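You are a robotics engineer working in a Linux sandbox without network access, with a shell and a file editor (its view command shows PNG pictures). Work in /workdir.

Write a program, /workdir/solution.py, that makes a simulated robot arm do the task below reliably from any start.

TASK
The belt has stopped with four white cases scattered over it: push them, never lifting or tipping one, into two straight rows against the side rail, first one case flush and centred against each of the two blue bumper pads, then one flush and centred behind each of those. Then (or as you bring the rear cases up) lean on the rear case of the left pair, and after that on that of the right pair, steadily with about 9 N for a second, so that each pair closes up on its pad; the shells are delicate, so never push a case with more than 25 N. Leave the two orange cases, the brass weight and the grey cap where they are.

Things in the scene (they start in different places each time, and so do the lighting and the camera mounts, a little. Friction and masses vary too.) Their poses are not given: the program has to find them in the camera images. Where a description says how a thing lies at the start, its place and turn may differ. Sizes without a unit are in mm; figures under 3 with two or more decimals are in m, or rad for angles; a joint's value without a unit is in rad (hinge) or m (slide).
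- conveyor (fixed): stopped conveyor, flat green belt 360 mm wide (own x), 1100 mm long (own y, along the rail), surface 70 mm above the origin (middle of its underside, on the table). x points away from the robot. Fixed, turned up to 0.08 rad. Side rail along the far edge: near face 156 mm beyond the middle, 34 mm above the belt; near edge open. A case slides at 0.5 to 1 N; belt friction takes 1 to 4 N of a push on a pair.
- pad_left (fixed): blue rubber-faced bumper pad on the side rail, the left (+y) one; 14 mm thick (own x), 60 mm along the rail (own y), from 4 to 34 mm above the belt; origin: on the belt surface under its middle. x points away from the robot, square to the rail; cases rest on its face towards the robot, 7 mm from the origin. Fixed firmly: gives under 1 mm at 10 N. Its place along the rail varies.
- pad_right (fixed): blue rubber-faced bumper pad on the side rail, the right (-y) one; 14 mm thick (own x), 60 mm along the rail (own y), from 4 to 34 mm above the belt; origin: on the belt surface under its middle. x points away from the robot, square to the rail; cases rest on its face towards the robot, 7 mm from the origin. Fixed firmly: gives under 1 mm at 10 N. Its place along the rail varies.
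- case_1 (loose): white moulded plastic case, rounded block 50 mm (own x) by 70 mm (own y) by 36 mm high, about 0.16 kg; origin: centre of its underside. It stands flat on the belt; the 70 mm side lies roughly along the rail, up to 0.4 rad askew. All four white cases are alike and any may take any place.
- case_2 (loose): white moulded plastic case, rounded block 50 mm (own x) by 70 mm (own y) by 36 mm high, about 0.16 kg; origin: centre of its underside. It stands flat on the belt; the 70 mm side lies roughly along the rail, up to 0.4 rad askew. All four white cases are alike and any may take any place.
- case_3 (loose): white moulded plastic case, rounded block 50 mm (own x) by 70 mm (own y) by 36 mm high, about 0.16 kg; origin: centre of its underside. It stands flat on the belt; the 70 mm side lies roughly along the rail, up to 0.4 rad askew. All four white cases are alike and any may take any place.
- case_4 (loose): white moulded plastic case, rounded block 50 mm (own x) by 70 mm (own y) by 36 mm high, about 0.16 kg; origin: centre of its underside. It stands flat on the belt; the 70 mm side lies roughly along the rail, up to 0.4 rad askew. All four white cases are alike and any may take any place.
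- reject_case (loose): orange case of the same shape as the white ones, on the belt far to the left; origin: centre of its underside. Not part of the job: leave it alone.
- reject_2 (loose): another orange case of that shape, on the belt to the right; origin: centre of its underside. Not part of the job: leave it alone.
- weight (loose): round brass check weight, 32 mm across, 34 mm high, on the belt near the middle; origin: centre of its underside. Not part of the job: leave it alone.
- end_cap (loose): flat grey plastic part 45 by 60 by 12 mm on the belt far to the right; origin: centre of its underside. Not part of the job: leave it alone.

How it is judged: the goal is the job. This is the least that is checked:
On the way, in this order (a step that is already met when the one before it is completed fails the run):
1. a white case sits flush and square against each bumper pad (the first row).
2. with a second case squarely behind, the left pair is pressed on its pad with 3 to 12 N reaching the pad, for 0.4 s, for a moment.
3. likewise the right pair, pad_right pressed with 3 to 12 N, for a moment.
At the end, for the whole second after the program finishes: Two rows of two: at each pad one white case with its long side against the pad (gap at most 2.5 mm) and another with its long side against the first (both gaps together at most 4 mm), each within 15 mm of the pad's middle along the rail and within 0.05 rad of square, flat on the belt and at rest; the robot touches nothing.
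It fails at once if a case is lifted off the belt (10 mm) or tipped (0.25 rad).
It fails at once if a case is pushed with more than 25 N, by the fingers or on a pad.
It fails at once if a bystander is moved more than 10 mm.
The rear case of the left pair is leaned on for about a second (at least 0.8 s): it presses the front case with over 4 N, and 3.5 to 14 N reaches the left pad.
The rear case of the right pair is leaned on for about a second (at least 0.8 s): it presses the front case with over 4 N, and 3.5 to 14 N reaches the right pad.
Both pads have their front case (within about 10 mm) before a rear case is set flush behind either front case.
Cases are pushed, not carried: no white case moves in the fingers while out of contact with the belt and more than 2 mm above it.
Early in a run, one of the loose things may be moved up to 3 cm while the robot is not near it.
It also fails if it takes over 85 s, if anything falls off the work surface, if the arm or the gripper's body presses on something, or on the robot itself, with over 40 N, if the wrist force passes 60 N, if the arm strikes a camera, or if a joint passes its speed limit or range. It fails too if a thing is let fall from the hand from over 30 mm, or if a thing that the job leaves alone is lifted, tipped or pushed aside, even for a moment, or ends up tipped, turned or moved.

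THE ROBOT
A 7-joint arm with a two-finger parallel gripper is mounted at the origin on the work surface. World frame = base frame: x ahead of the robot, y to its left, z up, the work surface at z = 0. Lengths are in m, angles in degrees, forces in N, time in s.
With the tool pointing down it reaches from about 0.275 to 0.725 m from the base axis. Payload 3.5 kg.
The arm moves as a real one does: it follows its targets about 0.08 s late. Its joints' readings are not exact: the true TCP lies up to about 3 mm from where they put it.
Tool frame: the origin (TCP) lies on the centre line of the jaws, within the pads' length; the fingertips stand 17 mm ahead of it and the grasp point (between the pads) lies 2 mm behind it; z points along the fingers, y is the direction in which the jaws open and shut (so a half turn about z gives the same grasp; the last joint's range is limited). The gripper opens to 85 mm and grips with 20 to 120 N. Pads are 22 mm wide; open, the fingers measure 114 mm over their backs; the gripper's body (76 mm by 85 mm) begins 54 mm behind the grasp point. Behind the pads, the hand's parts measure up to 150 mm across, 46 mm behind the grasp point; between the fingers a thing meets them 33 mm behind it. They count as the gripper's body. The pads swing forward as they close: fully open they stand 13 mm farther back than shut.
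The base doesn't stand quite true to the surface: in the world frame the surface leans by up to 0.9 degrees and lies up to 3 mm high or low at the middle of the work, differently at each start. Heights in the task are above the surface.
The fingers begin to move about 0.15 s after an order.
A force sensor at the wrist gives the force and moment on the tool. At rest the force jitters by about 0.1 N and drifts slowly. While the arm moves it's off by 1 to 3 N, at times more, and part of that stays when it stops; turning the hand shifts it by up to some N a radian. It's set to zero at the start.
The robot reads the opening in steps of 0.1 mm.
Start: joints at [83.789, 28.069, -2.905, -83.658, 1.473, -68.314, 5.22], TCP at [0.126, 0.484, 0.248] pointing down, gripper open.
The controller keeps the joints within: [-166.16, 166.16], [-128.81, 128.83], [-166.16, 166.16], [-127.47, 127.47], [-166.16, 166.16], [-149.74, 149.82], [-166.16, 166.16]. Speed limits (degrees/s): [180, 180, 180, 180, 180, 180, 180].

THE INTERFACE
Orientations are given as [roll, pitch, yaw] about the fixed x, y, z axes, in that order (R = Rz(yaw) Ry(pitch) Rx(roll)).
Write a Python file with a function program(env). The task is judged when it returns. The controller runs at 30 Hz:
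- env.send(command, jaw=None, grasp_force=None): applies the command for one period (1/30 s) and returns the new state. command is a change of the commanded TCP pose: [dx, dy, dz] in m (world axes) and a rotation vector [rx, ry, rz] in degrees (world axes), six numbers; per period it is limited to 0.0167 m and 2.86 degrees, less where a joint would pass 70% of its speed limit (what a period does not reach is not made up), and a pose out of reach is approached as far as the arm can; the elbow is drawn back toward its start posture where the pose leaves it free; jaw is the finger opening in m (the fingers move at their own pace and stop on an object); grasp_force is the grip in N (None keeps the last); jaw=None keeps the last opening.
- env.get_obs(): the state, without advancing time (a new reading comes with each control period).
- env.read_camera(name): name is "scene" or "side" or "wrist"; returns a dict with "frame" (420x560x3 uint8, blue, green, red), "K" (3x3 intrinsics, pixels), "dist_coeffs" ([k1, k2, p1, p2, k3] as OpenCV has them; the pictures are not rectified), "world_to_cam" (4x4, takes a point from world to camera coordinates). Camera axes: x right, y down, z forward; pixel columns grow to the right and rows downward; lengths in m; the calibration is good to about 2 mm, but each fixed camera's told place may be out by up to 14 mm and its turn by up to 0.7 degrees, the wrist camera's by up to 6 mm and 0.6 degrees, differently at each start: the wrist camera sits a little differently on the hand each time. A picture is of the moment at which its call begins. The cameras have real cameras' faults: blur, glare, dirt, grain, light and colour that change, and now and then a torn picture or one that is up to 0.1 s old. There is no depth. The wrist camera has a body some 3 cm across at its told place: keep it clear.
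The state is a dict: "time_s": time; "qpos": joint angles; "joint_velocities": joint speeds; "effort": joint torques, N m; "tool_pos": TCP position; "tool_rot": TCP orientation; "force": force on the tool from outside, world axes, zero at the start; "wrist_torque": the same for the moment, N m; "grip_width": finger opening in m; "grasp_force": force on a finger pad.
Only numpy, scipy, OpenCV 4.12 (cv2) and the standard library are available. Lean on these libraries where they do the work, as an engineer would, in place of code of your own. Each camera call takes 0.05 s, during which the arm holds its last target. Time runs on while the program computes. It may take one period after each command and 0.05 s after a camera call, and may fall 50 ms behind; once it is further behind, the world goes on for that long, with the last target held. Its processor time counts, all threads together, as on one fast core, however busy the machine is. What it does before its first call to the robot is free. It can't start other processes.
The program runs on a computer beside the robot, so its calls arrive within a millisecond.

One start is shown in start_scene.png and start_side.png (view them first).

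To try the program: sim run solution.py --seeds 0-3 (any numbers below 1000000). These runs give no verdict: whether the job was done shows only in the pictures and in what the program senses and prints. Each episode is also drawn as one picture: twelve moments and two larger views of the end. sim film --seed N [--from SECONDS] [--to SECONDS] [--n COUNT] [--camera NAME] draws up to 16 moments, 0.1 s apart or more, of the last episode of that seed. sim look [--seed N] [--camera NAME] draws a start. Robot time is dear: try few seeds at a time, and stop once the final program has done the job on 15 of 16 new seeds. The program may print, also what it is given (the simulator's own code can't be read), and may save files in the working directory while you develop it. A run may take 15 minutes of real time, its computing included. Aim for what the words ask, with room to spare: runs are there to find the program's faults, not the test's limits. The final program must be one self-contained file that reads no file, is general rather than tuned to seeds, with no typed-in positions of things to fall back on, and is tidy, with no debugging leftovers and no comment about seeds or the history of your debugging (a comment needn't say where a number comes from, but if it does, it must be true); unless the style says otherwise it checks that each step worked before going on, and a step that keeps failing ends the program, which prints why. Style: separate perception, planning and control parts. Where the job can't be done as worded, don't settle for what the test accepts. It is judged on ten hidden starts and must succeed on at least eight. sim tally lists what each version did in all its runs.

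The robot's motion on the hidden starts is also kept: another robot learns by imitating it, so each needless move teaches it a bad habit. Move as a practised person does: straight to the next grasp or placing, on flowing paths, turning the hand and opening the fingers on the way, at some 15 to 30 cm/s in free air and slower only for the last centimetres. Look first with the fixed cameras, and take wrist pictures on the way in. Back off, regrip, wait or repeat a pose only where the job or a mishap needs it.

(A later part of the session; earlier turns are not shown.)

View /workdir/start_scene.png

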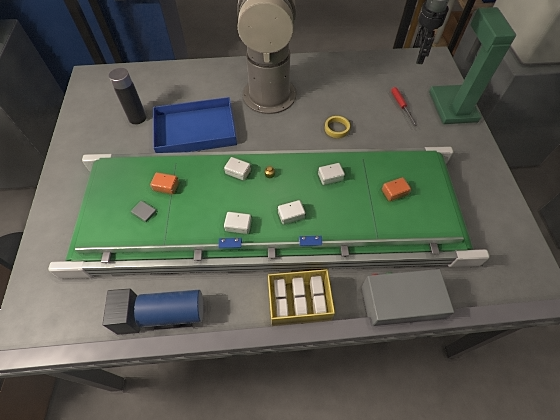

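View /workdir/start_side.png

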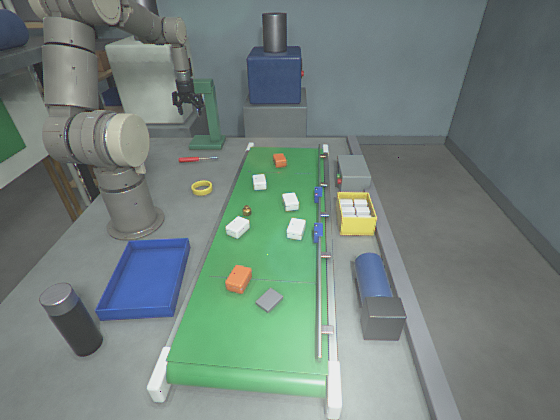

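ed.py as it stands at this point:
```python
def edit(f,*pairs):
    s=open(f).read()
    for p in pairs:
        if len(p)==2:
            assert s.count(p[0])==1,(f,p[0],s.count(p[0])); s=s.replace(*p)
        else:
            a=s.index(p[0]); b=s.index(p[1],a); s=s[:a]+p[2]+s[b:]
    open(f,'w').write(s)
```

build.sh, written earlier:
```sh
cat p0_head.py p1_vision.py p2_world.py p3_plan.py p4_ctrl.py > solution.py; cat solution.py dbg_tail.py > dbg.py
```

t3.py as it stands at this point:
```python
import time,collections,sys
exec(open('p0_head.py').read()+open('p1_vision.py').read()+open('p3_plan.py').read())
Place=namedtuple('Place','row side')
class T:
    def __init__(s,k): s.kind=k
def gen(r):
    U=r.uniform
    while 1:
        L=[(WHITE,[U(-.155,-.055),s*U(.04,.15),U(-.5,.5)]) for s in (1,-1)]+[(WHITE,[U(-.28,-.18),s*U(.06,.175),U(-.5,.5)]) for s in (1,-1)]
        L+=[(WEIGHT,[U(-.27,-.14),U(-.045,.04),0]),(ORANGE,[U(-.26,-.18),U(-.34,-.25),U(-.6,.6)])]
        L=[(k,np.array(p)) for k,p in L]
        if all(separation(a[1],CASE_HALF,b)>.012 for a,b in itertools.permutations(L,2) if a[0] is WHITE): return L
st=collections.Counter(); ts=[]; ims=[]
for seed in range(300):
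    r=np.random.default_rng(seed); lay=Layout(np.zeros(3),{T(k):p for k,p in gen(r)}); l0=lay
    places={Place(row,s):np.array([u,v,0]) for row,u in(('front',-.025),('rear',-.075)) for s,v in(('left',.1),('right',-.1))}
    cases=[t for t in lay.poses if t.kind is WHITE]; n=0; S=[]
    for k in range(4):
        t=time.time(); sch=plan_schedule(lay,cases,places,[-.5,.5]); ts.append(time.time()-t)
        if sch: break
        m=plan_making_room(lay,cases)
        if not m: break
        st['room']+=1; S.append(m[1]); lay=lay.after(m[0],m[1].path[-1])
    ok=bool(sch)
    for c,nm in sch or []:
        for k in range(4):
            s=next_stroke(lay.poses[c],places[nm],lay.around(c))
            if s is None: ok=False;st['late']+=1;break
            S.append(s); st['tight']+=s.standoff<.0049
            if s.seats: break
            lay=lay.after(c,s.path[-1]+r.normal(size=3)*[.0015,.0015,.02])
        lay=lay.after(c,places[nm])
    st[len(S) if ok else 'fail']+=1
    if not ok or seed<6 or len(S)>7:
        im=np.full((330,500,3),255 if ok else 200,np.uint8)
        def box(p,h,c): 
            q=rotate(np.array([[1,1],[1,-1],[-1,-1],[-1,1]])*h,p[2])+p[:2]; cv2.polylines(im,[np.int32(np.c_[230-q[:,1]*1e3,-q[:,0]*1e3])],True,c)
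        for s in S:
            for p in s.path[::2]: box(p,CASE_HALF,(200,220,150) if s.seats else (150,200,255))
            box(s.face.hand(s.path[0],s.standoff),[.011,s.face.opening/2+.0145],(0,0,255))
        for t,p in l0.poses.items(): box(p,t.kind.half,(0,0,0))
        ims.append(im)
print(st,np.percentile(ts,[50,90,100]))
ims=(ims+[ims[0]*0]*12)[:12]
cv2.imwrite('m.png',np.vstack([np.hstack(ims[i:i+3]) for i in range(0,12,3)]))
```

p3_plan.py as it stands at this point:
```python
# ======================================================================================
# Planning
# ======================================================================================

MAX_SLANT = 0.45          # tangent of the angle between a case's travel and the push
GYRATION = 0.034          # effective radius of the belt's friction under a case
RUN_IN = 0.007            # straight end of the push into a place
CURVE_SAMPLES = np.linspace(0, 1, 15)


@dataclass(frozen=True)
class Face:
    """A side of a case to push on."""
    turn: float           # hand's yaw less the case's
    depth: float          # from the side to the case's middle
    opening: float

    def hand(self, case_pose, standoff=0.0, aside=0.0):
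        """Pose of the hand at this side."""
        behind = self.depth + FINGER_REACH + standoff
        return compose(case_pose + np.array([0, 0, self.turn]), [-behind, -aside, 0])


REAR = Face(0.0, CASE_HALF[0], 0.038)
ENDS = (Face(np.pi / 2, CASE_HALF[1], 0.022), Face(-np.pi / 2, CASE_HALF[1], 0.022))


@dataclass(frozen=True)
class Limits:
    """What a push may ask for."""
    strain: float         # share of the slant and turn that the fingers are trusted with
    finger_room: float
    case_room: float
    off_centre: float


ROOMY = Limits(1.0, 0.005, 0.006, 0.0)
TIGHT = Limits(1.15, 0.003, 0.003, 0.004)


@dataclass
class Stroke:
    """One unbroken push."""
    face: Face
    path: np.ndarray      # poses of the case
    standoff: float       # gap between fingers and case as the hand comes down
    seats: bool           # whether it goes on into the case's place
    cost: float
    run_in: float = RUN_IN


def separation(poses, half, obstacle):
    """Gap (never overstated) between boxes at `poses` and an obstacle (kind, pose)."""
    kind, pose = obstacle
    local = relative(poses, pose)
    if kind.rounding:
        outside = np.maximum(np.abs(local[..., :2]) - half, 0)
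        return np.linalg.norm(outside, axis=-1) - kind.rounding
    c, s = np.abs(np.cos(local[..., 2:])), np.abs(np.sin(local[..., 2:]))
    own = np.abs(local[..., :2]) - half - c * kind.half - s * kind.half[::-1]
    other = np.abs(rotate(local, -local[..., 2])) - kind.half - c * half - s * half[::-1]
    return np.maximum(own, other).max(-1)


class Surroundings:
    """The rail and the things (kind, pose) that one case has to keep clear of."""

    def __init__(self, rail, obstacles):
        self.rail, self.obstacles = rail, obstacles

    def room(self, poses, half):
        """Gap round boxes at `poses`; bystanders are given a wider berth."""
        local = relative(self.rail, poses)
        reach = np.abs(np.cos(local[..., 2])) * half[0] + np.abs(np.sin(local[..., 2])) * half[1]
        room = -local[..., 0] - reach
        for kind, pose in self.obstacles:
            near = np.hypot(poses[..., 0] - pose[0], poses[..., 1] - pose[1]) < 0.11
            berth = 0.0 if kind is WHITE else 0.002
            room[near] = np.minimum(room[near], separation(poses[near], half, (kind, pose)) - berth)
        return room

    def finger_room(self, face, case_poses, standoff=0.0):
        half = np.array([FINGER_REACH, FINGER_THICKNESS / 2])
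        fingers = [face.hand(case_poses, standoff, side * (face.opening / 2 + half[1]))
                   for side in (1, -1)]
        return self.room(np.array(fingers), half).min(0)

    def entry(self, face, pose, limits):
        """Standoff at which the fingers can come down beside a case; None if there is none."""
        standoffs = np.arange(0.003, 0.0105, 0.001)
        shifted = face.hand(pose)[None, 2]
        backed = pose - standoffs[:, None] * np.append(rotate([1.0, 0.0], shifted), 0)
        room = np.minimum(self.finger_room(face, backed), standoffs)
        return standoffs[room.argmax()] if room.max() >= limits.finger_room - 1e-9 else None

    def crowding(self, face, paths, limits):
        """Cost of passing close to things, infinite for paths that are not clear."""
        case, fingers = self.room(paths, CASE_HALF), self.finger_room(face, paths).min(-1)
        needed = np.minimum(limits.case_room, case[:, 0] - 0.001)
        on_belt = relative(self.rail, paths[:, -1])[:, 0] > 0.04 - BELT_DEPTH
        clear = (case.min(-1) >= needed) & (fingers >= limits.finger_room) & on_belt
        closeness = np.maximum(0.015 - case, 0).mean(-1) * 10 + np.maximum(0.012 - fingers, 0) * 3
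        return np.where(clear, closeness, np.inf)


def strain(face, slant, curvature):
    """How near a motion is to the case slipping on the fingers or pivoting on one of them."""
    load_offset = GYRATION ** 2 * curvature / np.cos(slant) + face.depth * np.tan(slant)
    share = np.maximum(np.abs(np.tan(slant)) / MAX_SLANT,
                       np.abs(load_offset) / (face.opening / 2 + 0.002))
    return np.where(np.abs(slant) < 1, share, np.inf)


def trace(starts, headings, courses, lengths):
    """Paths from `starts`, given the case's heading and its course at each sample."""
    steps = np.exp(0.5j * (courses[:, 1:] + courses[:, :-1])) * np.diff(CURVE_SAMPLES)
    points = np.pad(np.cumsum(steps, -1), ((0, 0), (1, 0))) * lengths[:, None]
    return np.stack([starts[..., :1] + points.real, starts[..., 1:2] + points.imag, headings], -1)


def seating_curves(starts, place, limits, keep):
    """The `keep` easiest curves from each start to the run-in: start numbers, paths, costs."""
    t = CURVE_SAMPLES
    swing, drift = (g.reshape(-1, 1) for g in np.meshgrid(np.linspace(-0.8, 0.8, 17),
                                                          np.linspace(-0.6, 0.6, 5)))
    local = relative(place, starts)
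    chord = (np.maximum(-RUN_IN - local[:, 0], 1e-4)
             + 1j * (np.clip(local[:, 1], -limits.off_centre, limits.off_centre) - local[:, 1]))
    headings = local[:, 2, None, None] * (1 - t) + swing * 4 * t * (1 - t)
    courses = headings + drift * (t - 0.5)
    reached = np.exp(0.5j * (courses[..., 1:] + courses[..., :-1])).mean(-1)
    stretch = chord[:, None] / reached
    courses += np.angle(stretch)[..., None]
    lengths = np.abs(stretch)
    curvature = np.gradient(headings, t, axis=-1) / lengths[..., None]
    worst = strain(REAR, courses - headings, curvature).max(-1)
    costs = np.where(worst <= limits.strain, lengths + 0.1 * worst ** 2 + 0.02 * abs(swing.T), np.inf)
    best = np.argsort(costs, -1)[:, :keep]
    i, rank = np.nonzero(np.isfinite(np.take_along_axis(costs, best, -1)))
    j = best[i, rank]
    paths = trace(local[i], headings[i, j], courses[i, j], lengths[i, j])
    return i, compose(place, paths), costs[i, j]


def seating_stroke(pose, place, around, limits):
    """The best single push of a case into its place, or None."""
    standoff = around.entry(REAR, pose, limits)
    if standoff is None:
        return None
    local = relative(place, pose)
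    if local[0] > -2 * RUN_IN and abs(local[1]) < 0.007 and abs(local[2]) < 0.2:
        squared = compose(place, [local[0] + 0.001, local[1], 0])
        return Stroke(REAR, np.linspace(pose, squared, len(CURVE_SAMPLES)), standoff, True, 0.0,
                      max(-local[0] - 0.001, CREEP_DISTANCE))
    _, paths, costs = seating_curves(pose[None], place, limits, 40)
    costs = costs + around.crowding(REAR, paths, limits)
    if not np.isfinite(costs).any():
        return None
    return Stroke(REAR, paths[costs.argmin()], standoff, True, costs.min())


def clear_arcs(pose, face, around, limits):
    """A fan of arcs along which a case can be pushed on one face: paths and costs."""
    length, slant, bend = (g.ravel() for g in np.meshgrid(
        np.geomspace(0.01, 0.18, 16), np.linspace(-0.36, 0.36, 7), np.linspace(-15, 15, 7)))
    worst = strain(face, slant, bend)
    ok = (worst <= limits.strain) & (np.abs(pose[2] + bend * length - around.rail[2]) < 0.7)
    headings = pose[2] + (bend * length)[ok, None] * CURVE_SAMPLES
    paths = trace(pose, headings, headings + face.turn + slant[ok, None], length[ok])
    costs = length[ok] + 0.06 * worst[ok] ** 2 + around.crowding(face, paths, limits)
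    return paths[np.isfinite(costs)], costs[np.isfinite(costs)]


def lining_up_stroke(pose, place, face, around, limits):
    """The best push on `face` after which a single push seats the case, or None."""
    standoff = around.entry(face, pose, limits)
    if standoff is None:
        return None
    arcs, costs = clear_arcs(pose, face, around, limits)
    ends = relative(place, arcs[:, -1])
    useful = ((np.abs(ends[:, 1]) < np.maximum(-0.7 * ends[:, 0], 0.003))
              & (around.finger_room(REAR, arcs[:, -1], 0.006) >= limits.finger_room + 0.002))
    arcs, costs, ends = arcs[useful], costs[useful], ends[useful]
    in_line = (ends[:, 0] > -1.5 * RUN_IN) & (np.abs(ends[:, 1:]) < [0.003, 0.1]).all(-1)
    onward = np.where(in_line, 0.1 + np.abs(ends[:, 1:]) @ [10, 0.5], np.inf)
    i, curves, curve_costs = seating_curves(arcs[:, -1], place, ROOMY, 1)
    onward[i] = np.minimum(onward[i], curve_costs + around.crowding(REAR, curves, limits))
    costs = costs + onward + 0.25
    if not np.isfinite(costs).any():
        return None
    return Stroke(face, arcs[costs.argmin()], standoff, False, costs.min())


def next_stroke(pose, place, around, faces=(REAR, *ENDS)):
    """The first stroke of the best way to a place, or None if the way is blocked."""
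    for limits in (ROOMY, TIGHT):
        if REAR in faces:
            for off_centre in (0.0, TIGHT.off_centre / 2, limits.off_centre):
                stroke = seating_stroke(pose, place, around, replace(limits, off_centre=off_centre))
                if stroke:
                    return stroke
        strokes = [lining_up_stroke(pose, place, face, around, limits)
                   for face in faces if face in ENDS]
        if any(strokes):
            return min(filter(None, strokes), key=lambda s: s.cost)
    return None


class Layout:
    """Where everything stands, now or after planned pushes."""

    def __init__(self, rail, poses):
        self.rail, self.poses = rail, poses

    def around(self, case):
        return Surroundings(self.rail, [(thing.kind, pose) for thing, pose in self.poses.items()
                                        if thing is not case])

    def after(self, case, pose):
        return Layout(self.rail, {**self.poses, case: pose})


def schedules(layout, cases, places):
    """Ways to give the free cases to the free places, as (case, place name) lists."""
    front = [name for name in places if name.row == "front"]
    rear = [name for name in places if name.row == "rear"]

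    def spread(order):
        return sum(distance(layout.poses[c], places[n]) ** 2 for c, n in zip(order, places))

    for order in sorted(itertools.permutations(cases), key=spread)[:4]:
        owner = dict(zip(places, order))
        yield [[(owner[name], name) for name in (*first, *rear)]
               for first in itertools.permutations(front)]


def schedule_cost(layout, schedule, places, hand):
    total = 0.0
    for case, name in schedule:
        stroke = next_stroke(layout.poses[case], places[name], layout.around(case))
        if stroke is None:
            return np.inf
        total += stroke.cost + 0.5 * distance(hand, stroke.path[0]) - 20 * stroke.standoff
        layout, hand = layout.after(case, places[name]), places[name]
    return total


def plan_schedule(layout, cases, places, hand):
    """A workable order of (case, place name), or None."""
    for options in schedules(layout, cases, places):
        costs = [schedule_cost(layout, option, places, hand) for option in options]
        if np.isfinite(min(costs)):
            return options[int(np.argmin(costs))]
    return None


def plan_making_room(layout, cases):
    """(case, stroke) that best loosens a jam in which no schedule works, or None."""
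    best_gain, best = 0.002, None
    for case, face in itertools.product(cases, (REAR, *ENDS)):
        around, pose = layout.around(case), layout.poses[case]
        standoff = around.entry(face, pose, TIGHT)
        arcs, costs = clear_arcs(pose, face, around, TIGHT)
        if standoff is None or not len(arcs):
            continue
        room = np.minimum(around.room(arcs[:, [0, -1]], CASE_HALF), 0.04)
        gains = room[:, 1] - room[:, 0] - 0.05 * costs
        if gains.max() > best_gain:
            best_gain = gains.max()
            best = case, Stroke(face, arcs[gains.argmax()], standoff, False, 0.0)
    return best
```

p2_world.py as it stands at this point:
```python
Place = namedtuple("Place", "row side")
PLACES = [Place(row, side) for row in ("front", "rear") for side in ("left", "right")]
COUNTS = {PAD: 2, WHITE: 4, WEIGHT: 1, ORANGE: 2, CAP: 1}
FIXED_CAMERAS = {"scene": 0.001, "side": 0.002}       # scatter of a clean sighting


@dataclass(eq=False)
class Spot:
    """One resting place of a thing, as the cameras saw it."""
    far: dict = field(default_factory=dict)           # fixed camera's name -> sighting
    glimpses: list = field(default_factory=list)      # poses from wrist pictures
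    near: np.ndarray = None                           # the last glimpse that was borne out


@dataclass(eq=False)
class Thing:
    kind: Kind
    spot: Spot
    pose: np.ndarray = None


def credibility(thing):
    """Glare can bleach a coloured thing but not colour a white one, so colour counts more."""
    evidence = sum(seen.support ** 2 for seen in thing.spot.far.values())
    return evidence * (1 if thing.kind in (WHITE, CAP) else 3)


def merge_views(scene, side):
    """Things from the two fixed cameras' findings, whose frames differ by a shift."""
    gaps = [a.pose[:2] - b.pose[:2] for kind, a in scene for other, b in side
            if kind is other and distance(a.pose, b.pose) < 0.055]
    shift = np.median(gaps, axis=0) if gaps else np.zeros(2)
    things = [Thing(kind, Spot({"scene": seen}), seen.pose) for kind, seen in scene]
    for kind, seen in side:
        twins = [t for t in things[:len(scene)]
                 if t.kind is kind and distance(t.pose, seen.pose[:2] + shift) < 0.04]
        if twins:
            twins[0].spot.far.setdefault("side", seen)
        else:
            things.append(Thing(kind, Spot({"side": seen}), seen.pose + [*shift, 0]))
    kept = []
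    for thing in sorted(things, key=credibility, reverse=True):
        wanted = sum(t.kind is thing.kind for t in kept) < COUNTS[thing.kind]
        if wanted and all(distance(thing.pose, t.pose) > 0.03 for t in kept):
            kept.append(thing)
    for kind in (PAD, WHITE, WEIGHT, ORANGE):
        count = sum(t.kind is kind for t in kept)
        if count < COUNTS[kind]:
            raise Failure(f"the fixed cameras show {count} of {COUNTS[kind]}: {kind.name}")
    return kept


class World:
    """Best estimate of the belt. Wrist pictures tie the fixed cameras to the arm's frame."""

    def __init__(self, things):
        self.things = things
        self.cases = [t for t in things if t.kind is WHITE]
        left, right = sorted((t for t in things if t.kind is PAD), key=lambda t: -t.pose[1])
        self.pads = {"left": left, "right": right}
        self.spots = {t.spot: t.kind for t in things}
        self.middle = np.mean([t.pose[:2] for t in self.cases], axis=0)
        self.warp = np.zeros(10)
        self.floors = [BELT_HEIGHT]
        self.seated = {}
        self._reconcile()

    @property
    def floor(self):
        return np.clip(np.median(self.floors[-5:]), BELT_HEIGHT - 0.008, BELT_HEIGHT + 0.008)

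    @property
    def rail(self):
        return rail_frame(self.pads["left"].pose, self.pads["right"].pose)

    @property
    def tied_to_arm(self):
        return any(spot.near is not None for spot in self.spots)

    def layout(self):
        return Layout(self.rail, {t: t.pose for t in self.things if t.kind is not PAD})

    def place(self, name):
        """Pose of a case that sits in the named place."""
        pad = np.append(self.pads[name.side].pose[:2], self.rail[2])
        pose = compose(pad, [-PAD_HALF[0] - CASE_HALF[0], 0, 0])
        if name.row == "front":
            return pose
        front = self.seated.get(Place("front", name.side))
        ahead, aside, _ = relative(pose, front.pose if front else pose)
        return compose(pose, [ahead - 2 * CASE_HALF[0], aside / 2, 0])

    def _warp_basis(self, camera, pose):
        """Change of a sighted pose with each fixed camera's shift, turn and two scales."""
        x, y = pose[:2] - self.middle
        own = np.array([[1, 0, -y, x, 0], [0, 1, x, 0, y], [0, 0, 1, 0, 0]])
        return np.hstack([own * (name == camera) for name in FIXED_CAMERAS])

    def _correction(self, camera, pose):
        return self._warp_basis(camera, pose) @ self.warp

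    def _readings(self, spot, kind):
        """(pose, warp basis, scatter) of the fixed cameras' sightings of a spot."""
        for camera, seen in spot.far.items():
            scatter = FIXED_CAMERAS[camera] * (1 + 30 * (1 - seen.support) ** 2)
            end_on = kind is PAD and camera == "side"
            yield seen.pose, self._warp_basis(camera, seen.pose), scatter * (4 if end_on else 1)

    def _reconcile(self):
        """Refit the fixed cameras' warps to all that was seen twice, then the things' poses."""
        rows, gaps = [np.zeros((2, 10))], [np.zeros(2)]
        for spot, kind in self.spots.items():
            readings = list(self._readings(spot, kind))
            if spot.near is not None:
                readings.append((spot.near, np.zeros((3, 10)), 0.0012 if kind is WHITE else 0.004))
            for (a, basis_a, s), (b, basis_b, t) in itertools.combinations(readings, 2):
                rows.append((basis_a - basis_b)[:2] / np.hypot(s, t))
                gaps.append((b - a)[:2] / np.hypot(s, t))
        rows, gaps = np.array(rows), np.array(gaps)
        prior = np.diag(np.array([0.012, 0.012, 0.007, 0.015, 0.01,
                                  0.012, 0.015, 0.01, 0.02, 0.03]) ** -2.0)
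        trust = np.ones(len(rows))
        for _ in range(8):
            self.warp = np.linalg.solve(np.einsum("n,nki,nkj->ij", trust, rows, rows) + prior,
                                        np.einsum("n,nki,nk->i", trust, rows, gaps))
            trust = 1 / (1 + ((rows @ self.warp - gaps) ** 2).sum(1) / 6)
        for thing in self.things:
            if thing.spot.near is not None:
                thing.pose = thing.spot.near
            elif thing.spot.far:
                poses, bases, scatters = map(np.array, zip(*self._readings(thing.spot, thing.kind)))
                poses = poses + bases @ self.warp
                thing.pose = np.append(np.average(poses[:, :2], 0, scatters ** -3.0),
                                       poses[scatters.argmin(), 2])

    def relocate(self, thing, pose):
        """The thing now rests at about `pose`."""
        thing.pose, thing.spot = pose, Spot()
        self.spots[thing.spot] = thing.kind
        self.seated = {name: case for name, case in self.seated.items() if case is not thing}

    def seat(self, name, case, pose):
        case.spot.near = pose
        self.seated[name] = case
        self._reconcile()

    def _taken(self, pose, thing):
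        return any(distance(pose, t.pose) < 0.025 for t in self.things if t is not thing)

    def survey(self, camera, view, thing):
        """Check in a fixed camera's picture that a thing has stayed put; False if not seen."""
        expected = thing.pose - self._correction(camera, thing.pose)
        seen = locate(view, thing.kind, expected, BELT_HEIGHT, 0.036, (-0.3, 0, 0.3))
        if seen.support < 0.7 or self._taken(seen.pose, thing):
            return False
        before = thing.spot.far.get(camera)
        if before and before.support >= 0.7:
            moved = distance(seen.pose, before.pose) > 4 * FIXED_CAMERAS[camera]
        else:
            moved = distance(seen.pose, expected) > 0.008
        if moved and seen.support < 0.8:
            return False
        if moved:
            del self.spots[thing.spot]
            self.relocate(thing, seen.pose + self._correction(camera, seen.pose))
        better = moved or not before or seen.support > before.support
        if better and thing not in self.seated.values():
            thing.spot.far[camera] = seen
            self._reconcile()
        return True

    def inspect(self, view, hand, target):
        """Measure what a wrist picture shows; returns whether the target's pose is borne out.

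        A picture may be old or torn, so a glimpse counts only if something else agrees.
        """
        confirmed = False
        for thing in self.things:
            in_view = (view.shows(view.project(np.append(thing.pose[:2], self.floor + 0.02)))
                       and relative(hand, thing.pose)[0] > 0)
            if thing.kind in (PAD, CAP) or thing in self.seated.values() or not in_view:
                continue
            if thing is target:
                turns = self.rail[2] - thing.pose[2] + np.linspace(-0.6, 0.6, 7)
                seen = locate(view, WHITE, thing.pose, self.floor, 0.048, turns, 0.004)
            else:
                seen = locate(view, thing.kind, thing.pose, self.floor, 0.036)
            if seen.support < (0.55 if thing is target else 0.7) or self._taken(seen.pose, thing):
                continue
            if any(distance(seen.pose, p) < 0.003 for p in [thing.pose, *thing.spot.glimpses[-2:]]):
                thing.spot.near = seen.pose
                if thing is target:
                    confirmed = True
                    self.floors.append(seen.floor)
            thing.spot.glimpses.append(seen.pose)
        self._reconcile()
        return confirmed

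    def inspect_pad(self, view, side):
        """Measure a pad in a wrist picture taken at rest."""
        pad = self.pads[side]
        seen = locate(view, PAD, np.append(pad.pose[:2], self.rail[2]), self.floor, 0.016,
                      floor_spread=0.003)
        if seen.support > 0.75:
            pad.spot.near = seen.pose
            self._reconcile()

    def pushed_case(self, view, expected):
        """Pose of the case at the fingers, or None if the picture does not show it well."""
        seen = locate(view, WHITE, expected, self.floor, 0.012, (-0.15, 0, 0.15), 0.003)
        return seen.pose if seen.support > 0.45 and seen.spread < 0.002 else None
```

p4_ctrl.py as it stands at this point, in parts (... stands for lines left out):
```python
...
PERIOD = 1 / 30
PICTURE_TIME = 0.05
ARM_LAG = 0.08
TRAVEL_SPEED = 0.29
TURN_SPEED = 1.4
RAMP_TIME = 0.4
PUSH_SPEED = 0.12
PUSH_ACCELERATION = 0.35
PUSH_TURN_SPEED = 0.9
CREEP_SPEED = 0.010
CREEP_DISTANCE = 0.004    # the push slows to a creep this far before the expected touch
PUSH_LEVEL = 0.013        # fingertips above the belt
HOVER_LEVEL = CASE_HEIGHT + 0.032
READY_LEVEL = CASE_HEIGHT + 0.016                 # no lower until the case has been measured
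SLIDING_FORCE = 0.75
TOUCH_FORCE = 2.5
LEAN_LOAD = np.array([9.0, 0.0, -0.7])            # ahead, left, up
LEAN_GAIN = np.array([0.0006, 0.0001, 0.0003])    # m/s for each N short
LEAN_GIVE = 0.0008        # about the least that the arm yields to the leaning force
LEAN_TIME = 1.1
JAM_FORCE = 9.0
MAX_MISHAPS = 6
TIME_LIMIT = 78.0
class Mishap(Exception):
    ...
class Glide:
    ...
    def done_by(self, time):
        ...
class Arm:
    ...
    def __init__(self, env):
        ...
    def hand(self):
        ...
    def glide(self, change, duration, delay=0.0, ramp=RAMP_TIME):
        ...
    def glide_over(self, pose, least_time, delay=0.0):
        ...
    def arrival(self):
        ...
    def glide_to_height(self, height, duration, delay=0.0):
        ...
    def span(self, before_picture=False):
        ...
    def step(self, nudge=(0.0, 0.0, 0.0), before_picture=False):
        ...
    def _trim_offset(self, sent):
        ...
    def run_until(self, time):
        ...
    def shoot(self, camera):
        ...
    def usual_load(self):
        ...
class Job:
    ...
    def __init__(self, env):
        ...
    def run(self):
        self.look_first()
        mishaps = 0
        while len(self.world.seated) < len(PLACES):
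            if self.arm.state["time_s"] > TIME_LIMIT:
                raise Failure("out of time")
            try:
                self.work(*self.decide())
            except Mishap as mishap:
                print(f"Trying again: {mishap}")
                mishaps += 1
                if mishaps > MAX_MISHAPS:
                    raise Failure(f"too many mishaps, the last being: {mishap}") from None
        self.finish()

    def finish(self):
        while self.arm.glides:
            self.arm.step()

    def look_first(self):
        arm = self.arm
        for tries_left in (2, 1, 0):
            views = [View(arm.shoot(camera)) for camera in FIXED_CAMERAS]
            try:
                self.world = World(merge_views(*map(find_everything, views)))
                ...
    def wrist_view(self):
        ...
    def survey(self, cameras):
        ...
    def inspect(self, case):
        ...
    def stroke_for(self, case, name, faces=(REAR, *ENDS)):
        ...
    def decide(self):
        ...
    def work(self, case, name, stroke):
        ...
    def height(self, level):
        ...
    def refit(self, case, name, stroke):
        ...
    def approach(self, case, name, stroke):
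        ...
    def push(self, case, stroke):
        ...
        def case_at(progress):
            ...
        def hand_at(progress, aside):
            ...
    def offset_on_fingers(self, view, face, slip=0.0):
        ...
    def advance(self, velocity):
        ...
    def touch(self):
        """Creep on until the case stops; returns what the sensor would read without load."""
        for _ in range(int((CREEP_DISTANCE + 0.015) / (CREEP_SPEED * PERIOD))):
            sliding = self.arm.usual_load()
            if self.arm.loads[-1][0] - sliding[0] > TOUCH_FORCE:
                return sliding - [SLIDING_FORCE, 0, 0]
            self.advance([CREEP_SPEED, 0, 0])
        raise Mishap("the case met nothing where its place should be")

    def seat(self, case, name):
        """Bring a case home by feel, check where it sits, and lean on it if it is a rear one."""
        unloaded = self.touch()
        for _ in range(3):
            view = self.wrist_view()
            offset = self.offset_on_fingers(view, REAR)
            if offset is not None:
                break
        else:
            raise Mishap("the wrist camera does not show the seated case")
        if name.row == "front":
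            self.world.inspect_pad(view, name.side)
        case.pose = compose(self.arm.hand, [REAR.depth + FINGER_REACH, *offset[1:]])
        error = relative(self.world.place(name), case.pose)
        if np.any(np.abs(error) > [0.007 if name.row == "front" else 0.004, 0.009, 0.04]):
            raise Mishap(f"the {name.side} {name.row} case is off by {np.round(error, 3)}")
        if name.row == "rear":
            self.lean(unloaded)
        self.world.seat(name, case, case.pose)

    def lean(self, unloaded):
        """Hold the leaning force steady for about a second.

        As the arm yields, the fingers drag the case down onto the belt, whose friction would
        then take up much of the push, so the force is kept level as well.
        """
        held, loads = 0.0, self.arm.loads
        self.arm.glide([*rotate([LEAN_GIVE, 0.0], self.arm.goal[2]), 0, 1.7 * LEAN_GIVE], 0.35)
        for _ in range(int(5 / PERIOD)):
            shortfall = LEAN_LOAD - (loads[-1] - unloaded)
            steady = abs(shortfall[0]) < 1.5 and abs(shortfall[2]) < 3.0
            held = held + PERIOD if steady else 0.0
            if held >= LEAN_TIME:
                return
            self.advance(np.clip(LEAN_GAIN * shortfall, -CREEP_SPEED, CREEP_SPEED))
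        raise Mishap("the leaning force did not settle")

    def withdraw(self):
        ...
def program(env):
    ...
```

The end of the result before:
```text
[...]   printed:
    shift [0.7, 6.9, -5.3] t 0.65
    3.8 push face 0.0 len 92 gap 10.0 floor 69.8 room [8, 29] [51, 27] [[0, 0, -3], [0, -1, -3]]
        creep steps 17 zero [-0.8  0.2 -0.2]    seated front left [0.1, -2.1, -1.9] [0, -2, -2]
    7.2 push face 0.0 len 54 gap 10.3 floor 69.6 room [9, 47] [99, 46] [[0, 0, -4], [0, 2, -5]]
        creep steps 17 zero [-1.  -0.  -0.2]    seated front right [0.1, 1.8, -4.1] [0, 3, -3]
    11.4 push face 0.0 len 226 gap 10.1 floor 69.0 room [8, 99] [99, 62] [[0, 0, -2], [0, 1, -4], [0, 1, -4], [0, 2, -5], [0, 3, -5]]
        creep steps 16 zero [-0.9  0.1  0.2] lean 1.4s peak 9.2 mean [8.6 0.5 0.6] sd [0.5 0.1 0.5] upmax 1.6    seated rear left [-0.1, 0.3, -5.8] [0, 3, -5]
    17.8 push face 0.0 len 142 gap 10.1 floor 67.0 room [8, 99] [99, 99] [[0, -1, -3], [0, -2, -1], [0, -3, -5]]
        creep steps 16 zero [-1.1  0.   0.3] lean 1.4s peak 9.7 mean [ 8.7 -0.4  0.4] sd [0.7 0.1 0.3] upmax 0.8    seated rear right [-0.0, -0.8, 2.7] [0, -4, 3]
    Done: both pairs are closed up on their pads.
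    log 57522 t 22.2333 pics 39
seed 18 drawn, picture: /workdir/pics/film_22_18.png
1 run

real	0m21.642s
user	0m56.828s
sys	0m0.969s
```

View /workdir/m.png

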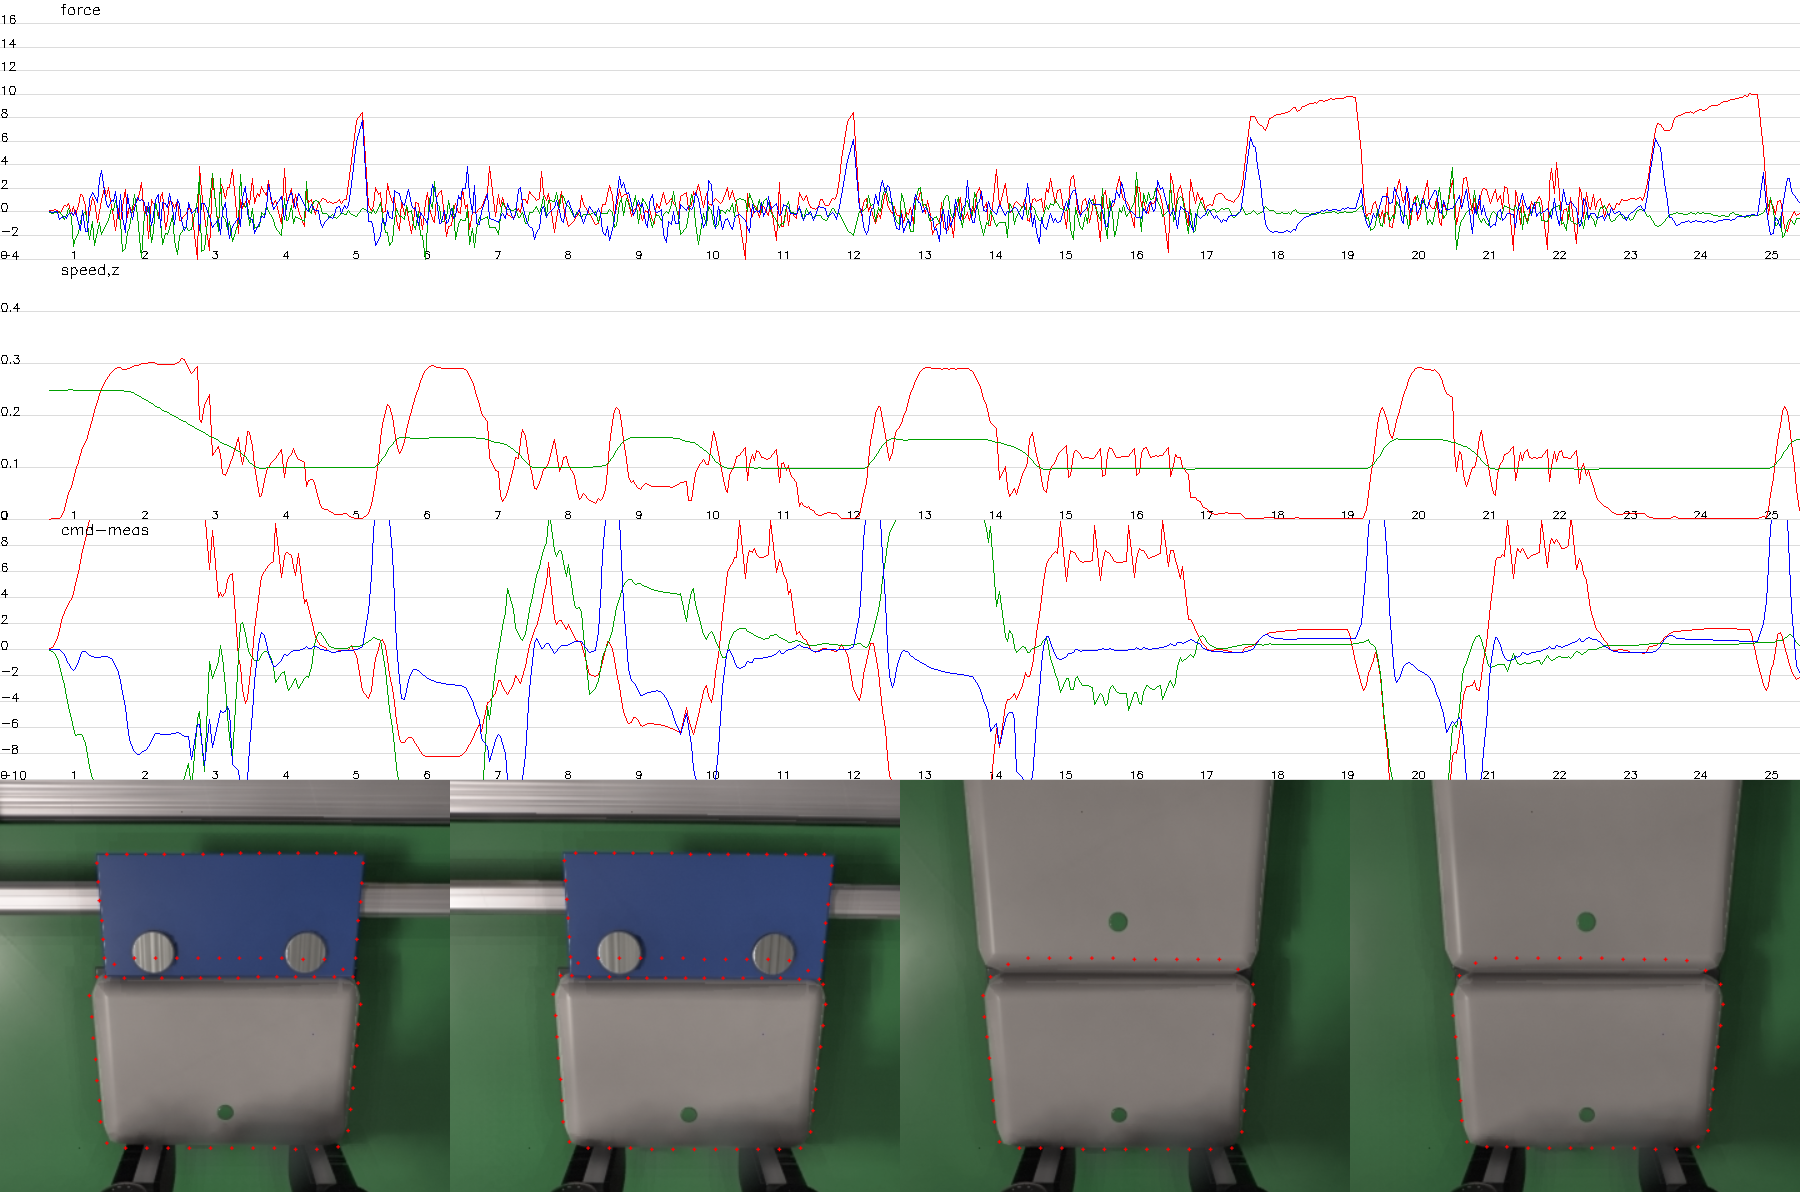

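```bash
cd /workdir; export OMP_NUM_THREADS=1; python3 - <<'E'
from ed import edit
edit('p3_plan.py',
("        room = -local[..., 0] - reach\n","        room = 2 * PAD_HALF[0] - local[..., 0] - reach\n"),
("            berth = 0.0 if","        return room",'''            gaps = separation(poses[near], half, kind, pose)
            room[near] = np.minimum(room[near], gaps - (0.0 if kind in (WHITE, PAD) else 0.002))
'''),
("def separation(","    local = relative(poses, pose)",'''def separation(poses, half, kind, pose):
    """Gap (never overstated) between boxes at `poses` and a thing of `kind` at `pose`."""
'''),
("        shifted = face.hand","        room = np.minimum(self.finger_room(face, backed)","        backed = pose + np.array([face.hand(pose, s) for s in standoffs]) - face.hand(pose)\n"),
("            for off_centre in (0.0, TIGHT.off_centre / 2, limits.off_centre):","            for off_centre in (0.0, limits.off_centre):"),
("ROOMY = Limits(1.0, 0.005, 0.006, 0.0)\nTIGHT = Limits(1.15, 0.003, 0.003, 0.004)\n","""ROOMY = Limits(strain=1.0, finger_room=0.005, case_room=0.006, off_centre=0.002)
TIGHT = Limits(strain=1.2, finger_room=0.003, case_room=0.003, off_centre=0.004)
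"""),
("place, ROOMY, 1)","place, replace(ROOMY, off_centre=0.0), 1)"),
("    i, curves, curve_costs = seating_curves(arcs[:, -1], place, replace(ROOMY, off_centre=0.0), 1)","    exactly = replace(ROOMY, off_centre=0.0)\n    i, curves, curve_costs = seating_curves(arcs[:, -1], place, exactly, 1)"),
("    costs = np.where(worst <= limits.strain, lengths + 0.1 * worst ** 2 + 0.02 * abs(swing.T), np.inf)\n","    costs = lengths + 0.1 * worst ** 2 + 0.02 * np.abs(swing.T)\n    costs[worst > limits.strain] = np.inf\n"),
("def schedule_cost(layout, schedule, places, hand):\n",'def schedule_cost(layout, schedule, places, hand):\n    """Effort of a schedule: its pushes, the travel between them, and narrow entries."""\n'))
edit('p2_world.py',("{t: t.pose for t in self.things if t.kind is not PAD})","{t: t.pose for t in self.things})"),
("""poses[scatters.argmin(), 2])
""","""poses[scatters.argmin(), 2])
        for pad in self.pads.values():
            pad.pose = np.append(pad.pose[:2], self.rail[2])
"""),
("        pad = np.append(self.pads[name.side].pose[:2], self.rail[2])\n        pose = compose(pad,","        pose = compose(self.pads[name.side].pose,"),
("np.append(pad.pose[:2], self.rail[2]), self.floor, 0.016,\n                      floor_spread","pad.pose, self.floor, 0.016, floor_spread"))
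edit('p4_ctrl.py',
("        for _ in range(int((CREEP_DISTANCE","        raise Mishap(\"the case met nothing",'''        felt = 0
        for _ in range(int((CREEP_DISTANCE + 0.015) / (CREEP_SPEED * PERIOD))):
            sliding = self.arm.usual_load()
            felt = felt + 1 if self.arm.loads[-1][0] - sliding[0] > TOUCH_FORCE else 0
            if felt == 2:
                return sliding - [SLIDING_FORCE, 0, 0]
            self.advance([0 if felt else CREEP_SPEED, 0, 0])
'''),("1.7 * LEAN_GIVE","1.4 * LEAN_GIVE"),("0.0, -0.7])","0.0, -1.0])"),
('0.007 if name.row == "front" else 0.004','0.006 if name.row == "front" else 0.003'))
E
sh build.sh; cat dbg.py - > inj.py <<'E'

_place=World.place; _seat=_orig['seat']; _lf=_orig['look_first']; S={'n':0}
def place(self,name):
    p=_place(self,name)
    return compose(p,[0,.015,0]) if S['n']==0 else p
World.place=place
def seat(self,c,n):
    S['n']+=1
    if S['n']==3:
        w=self.world
        for t in w.things:
            if t.kind is WEIGHT or (t.kind is WHITE and t is not c and t not in w.seated.values() and t.pose[1]>0):
                d=np.array([.02,-.02,.15])
                for s in t.spot.far.values(): s.pose=s.pose+d
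                if t.spot.near is not None: t.spot.near=t.spot.near+d
                t.spot.glimpses=[]
    return _seat(self,c,n)
_orig['seat']=seat
E
sim run inj.py --seeds 7; sim run dbg.py --seeds 3;  sim run dbg.py --seeds 6; sim run dbg.py --seeds 11
```

```text
seed 7: ran (31.47 s, 0.72 s of it while the program computed)
  peaks (forces smoothed over 0.04 s; joint_speed as a share of its limit): {'wrist_N': 12.43, 'joint_speed': 0.47}
  printed:
    shift [-1.8, 3.3, -3.4] t 0.65
    4.3 push face 0.0 len 80 gap 10.5 floor 70.0 room [7, 28] [25, 26] [[1, 1, 9], [1, 3, 9]]
        creep steps 11 zero [-0.2  0.5 -0.1]Trying again: the right front case is off by [-0.     0.016  0.016]
    7.7 push face -1.6 len 12 gap 10.1 floor 69.6 room [9, 99] [99, 99] []
    10.0 push face 0.0 len 1 gap 9.8 floor 69.2 room [99, 99] [99, 99] []
        creep steps 1 zero [-0.4  0.7  0.3]    seated front right [-0.2, 2.5, 13.3] [0, 1, 9]
    12.3 push face 1.6 len 32 gap 11.0 floor 69.2 room [9, 17] [37, 15] [[1, 0, 7]]
    14.8 push face 0.0 len 49 gap 10.2 floor 70.6 room [8, 73] [99, 72] [[0, 0, 9], [0, 1, 6]]
        creep steps 16 zero [0.2 0.5 0. ]    seated front left [-0.2, 0.8, 10.0] [0, 1, 11]
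      MOVED weight [-22.2, 21.5, 539.7] 16.4917
      MOVED white case [-19.9, 17.0, -135.1] 16.525
    18.2 push face 0.0 len 175 gap 10.1 floor 70.3 room [8, 99] [99, 57] [[0, 0, 7], [0, 0, 9], [0, 1, 8], [0, 2, 8]]
        creep steps 18 zero [-0.1  0.7 -0. ] lean 1.9s peak 11.0 mean [ 8.8  0.4 -0.7] sd [0.4 0.2 0.3] upmax -0.1    seated rear left [-0.0, 0.6, 9.6] [0, 2, 10]
    24.9 push face 0.0 len 157 gap 8.8 floor 70.0 room [7, 99] [36, 43] [[0, 1, 9], [0, 1, 8], [0, 1, 7], [0, 2, 6]]
        creep steps 18 zero [-0.1  0.8  0.1] lean 2.1s peak 10.6 mean [ 8.8  0.4 -0.5] sd [0.3 0.1 0.3] upmax 0.1    seated rear right [-0.1, -0.0, 7.4] [0, 2, 8]
    Done: both pairs are closed up on their pads.
    log 92502 t 30.175 pics 53
seed 7 drawn, picture: /workdir/pics/film_23_7.png
1 run
seed 3: ran (26.32 s, 0.78 s of it while the program computed)
  peaks (forces smoothed over 0.04 s; joint_speed as a share of its limit): {'wrist_N': 12.04, 'joint_speed': 0.44}
  printed:
    shift [0.0, 3.0, -4.8] t 0.8417
    4.0 push face 0.0 len 74 gap 9.9 floor 68.4 room [8, 38] [99, 36] [[1, 0, 1], [1, 2, 4]]
        creep steps 17 zero [-0.2  0.6  0.2]    seated front left [0.1, 1.4, 4.3] [0, 3, 5]
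    7.9 push face -1.6 len 38 gap 10.2 floor 66.6 room [10, 99] [99, 99] [[0, 1, 1]]
    10.5 push face 0.0 len 32 gap 9.8 floor 65.2 room [99, 99] [99, 73] [[0, 0, -1]]
        creep steps 17 zero [0.3 0.4 0.1]    seated front right [0.1, -1.8, 4.8] [0, 0, 5]
    14.0 push face 0.0 len 152 gap 9.4 floor 65.2 room [8, 99] [99, 78] [[1, 1, 1], [0, 1, 1], [1, 2, 0]]
        creep steps 17 zero [-0.2  0.8  0.9] lean 1.4s peak 9.2 mean [ 9.  -3.1 -0.3] sd [0.2 0.3 0.6] upmax 1.1    seated rear left [-0.0, 0.7, 6.3] [0, 2, 5]
    20.0 push face 0.0 len 177 gap 9.9 floor 64.3 room [9, 99] [29, 38] [[1, 0, 2], [1, 0, 3], [1, 0, 0], [1, 0, 2]]
        creep steps 18 zero [0.2 0.4 0.4] lean 1.6s peak 10.5 mean [ 8.8  0.3 -0.6] sd [0.7 0.2 0.9] upmax 0.4    seated rear right [-0.0, -0.0, 4.8] [0, 0, 5]
    Done: both pairs are closed up on their pads.
    log 90717 t 25.025 pics 43
seed 3 drawn, picture: /workdir/pics/film_24_3.png
1 run
seed 6: ran (25.89 s, 0.88 s of it while the program computed)
  peaks (forces smoothed over 0.04 s; joint_speed as a share of its limit): {'wrist_N': 13.14, 'joint_speed': 0.44}
  printed:
    shift [1.8, 3.9, -7.6] t 0.9667
    4.0 push face 0.0 len 100 gap 8.9 floor 70.0 room [7, 26] [48, 25] [[-1, 0, 4], [-1, 1, 4]]
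        creep steps 14 zero [-0.6  0.9  0.1]    seated front left [0.2, 1.3, -3.9] [-1, 2, 1]
    7.4 push face -1.6 len 68 gap 10.6 floor 70.0 room [9, 27] [39, 25] [[-1, 0, 3], [-1, 0, 1]]
    10.2 push face 0.0 len 26 gap 9.8 floor 67.3 room [99, 99] [99, 99] [[-1, 0, 3]]
        creep steps 10 zero [-0.4  1.  -0.6]    seated front right [0.2, -2.1, 17.6] [-1, 0, 7]
    13.3 push face 0.0 len 158 gap 8.4 floor 67.4 room [6, 99] [27, 35] [[-1, 0, 3], [-1, -1, 4], [-1, -1, 4]]
        creep steps 18 zero [-0.7  0.8  0. ] lean 1.4s peak 9.8 mean [ 8.9  0.  -1. ] sd [0.6 0.1 1. ] upmax 2.0    seated rear left [-0.0, -0.2, 7.0] [-1, -1, 7]
    19.3 push face 0.0 len 151 gap 9.3 floor 68.0 room [9, 57] [99, 55] [[-1, -1, 4], [-1, -1, 8], [-1, -1, 10]]
        creep steps 18 zero [-0.5  0.7 -0.1] lean 2.1s peak 11.9 mean [ 8.8 -0.4 -1. ] sd [0.3 0.1 0.3] upmax 0.6    seated rear right [0.0, -0.8, 11.9] [-1, -2, 13]
    Done: both pairs are closed up on their pads.
    log 49652 t 24.5917 pics 41
seed 6 drawn, picture: /workdir/pics/film_25_6.png
1 run
seed 11: ran (26.92 s, 0.61 s of it while the program computed)
  peaks (forces smoothed over 0.04 s; joint_speed as a share of its limit): {'wrist_N': 12.6, 'joint_speed': 0.42}
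  printed:
    shift [1.4, 6.7, 0.4] t 0.7083
    4.7 push face 1.6 len 39 gap 9.9 floor 65.0 room [10, 99] [28, 35] [[-1, 1, 1]]
    7.2 push face 0.0 len 83 gap 7.8 floor 64.6 room [5, 10] [33, 9] [[0, 1, -6], [0, 1, -4]]
        creep steps 21 zero [ 0.4 -0.  -0.2]    seated front right [0.1, 2.1, -11.3] [-1, 1, -9]
    10.9 push face 0.0 len 52 gap 9.7 floor 64.5 room [9, 43] [99, 41] [[0, 1, -5], [0, 2, -5]]
        creep steps 16 zero [-0.2 -0.2 -0.2]    seated front left [-0.0, 0.5, -8.6] [-1, 3, -5]
    14.2 push face 0.0 len 161 gap 9.2 floor 63.9 room [5, 99] [37, 31] [[0, 1, -3], [0, 2, -6], [0, 4, -6], [0, 6, -6]]
        creep steps 18 zero [-0.2 -0.3 -0.1] lean 1.9s peak 10.9 mean [ 9.   0.9 -0.9] sd [0.6 0.2 0.6] upmax -0.1    seated rear left [-0.0, 0.6, -11.8] [-1, 6, -11]
    20.4 push face 0.0 len 124 gap 8.7 floor 63.5 room [7, 99] [99, 80] [[0, 1, -2], [0, 1, -3], [0, 1, -4]]
        creep steps 18 zero [-0.1 -0.3 -0.2] lean 2.2s peak 10.9 mean [ 8.8  0.1 -0.6] sd [0.2 0.1 0.3] upmax 0.0    seated rear right [-0.1, 0.0, -7.4] [-1, 1, -7]
    Done: both pairs are closed up on their pads.
    log 23041 t 25.575 pics 43
seed 11 drawn, picture: /workdir/pics/film_26_11.png
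1 run
```

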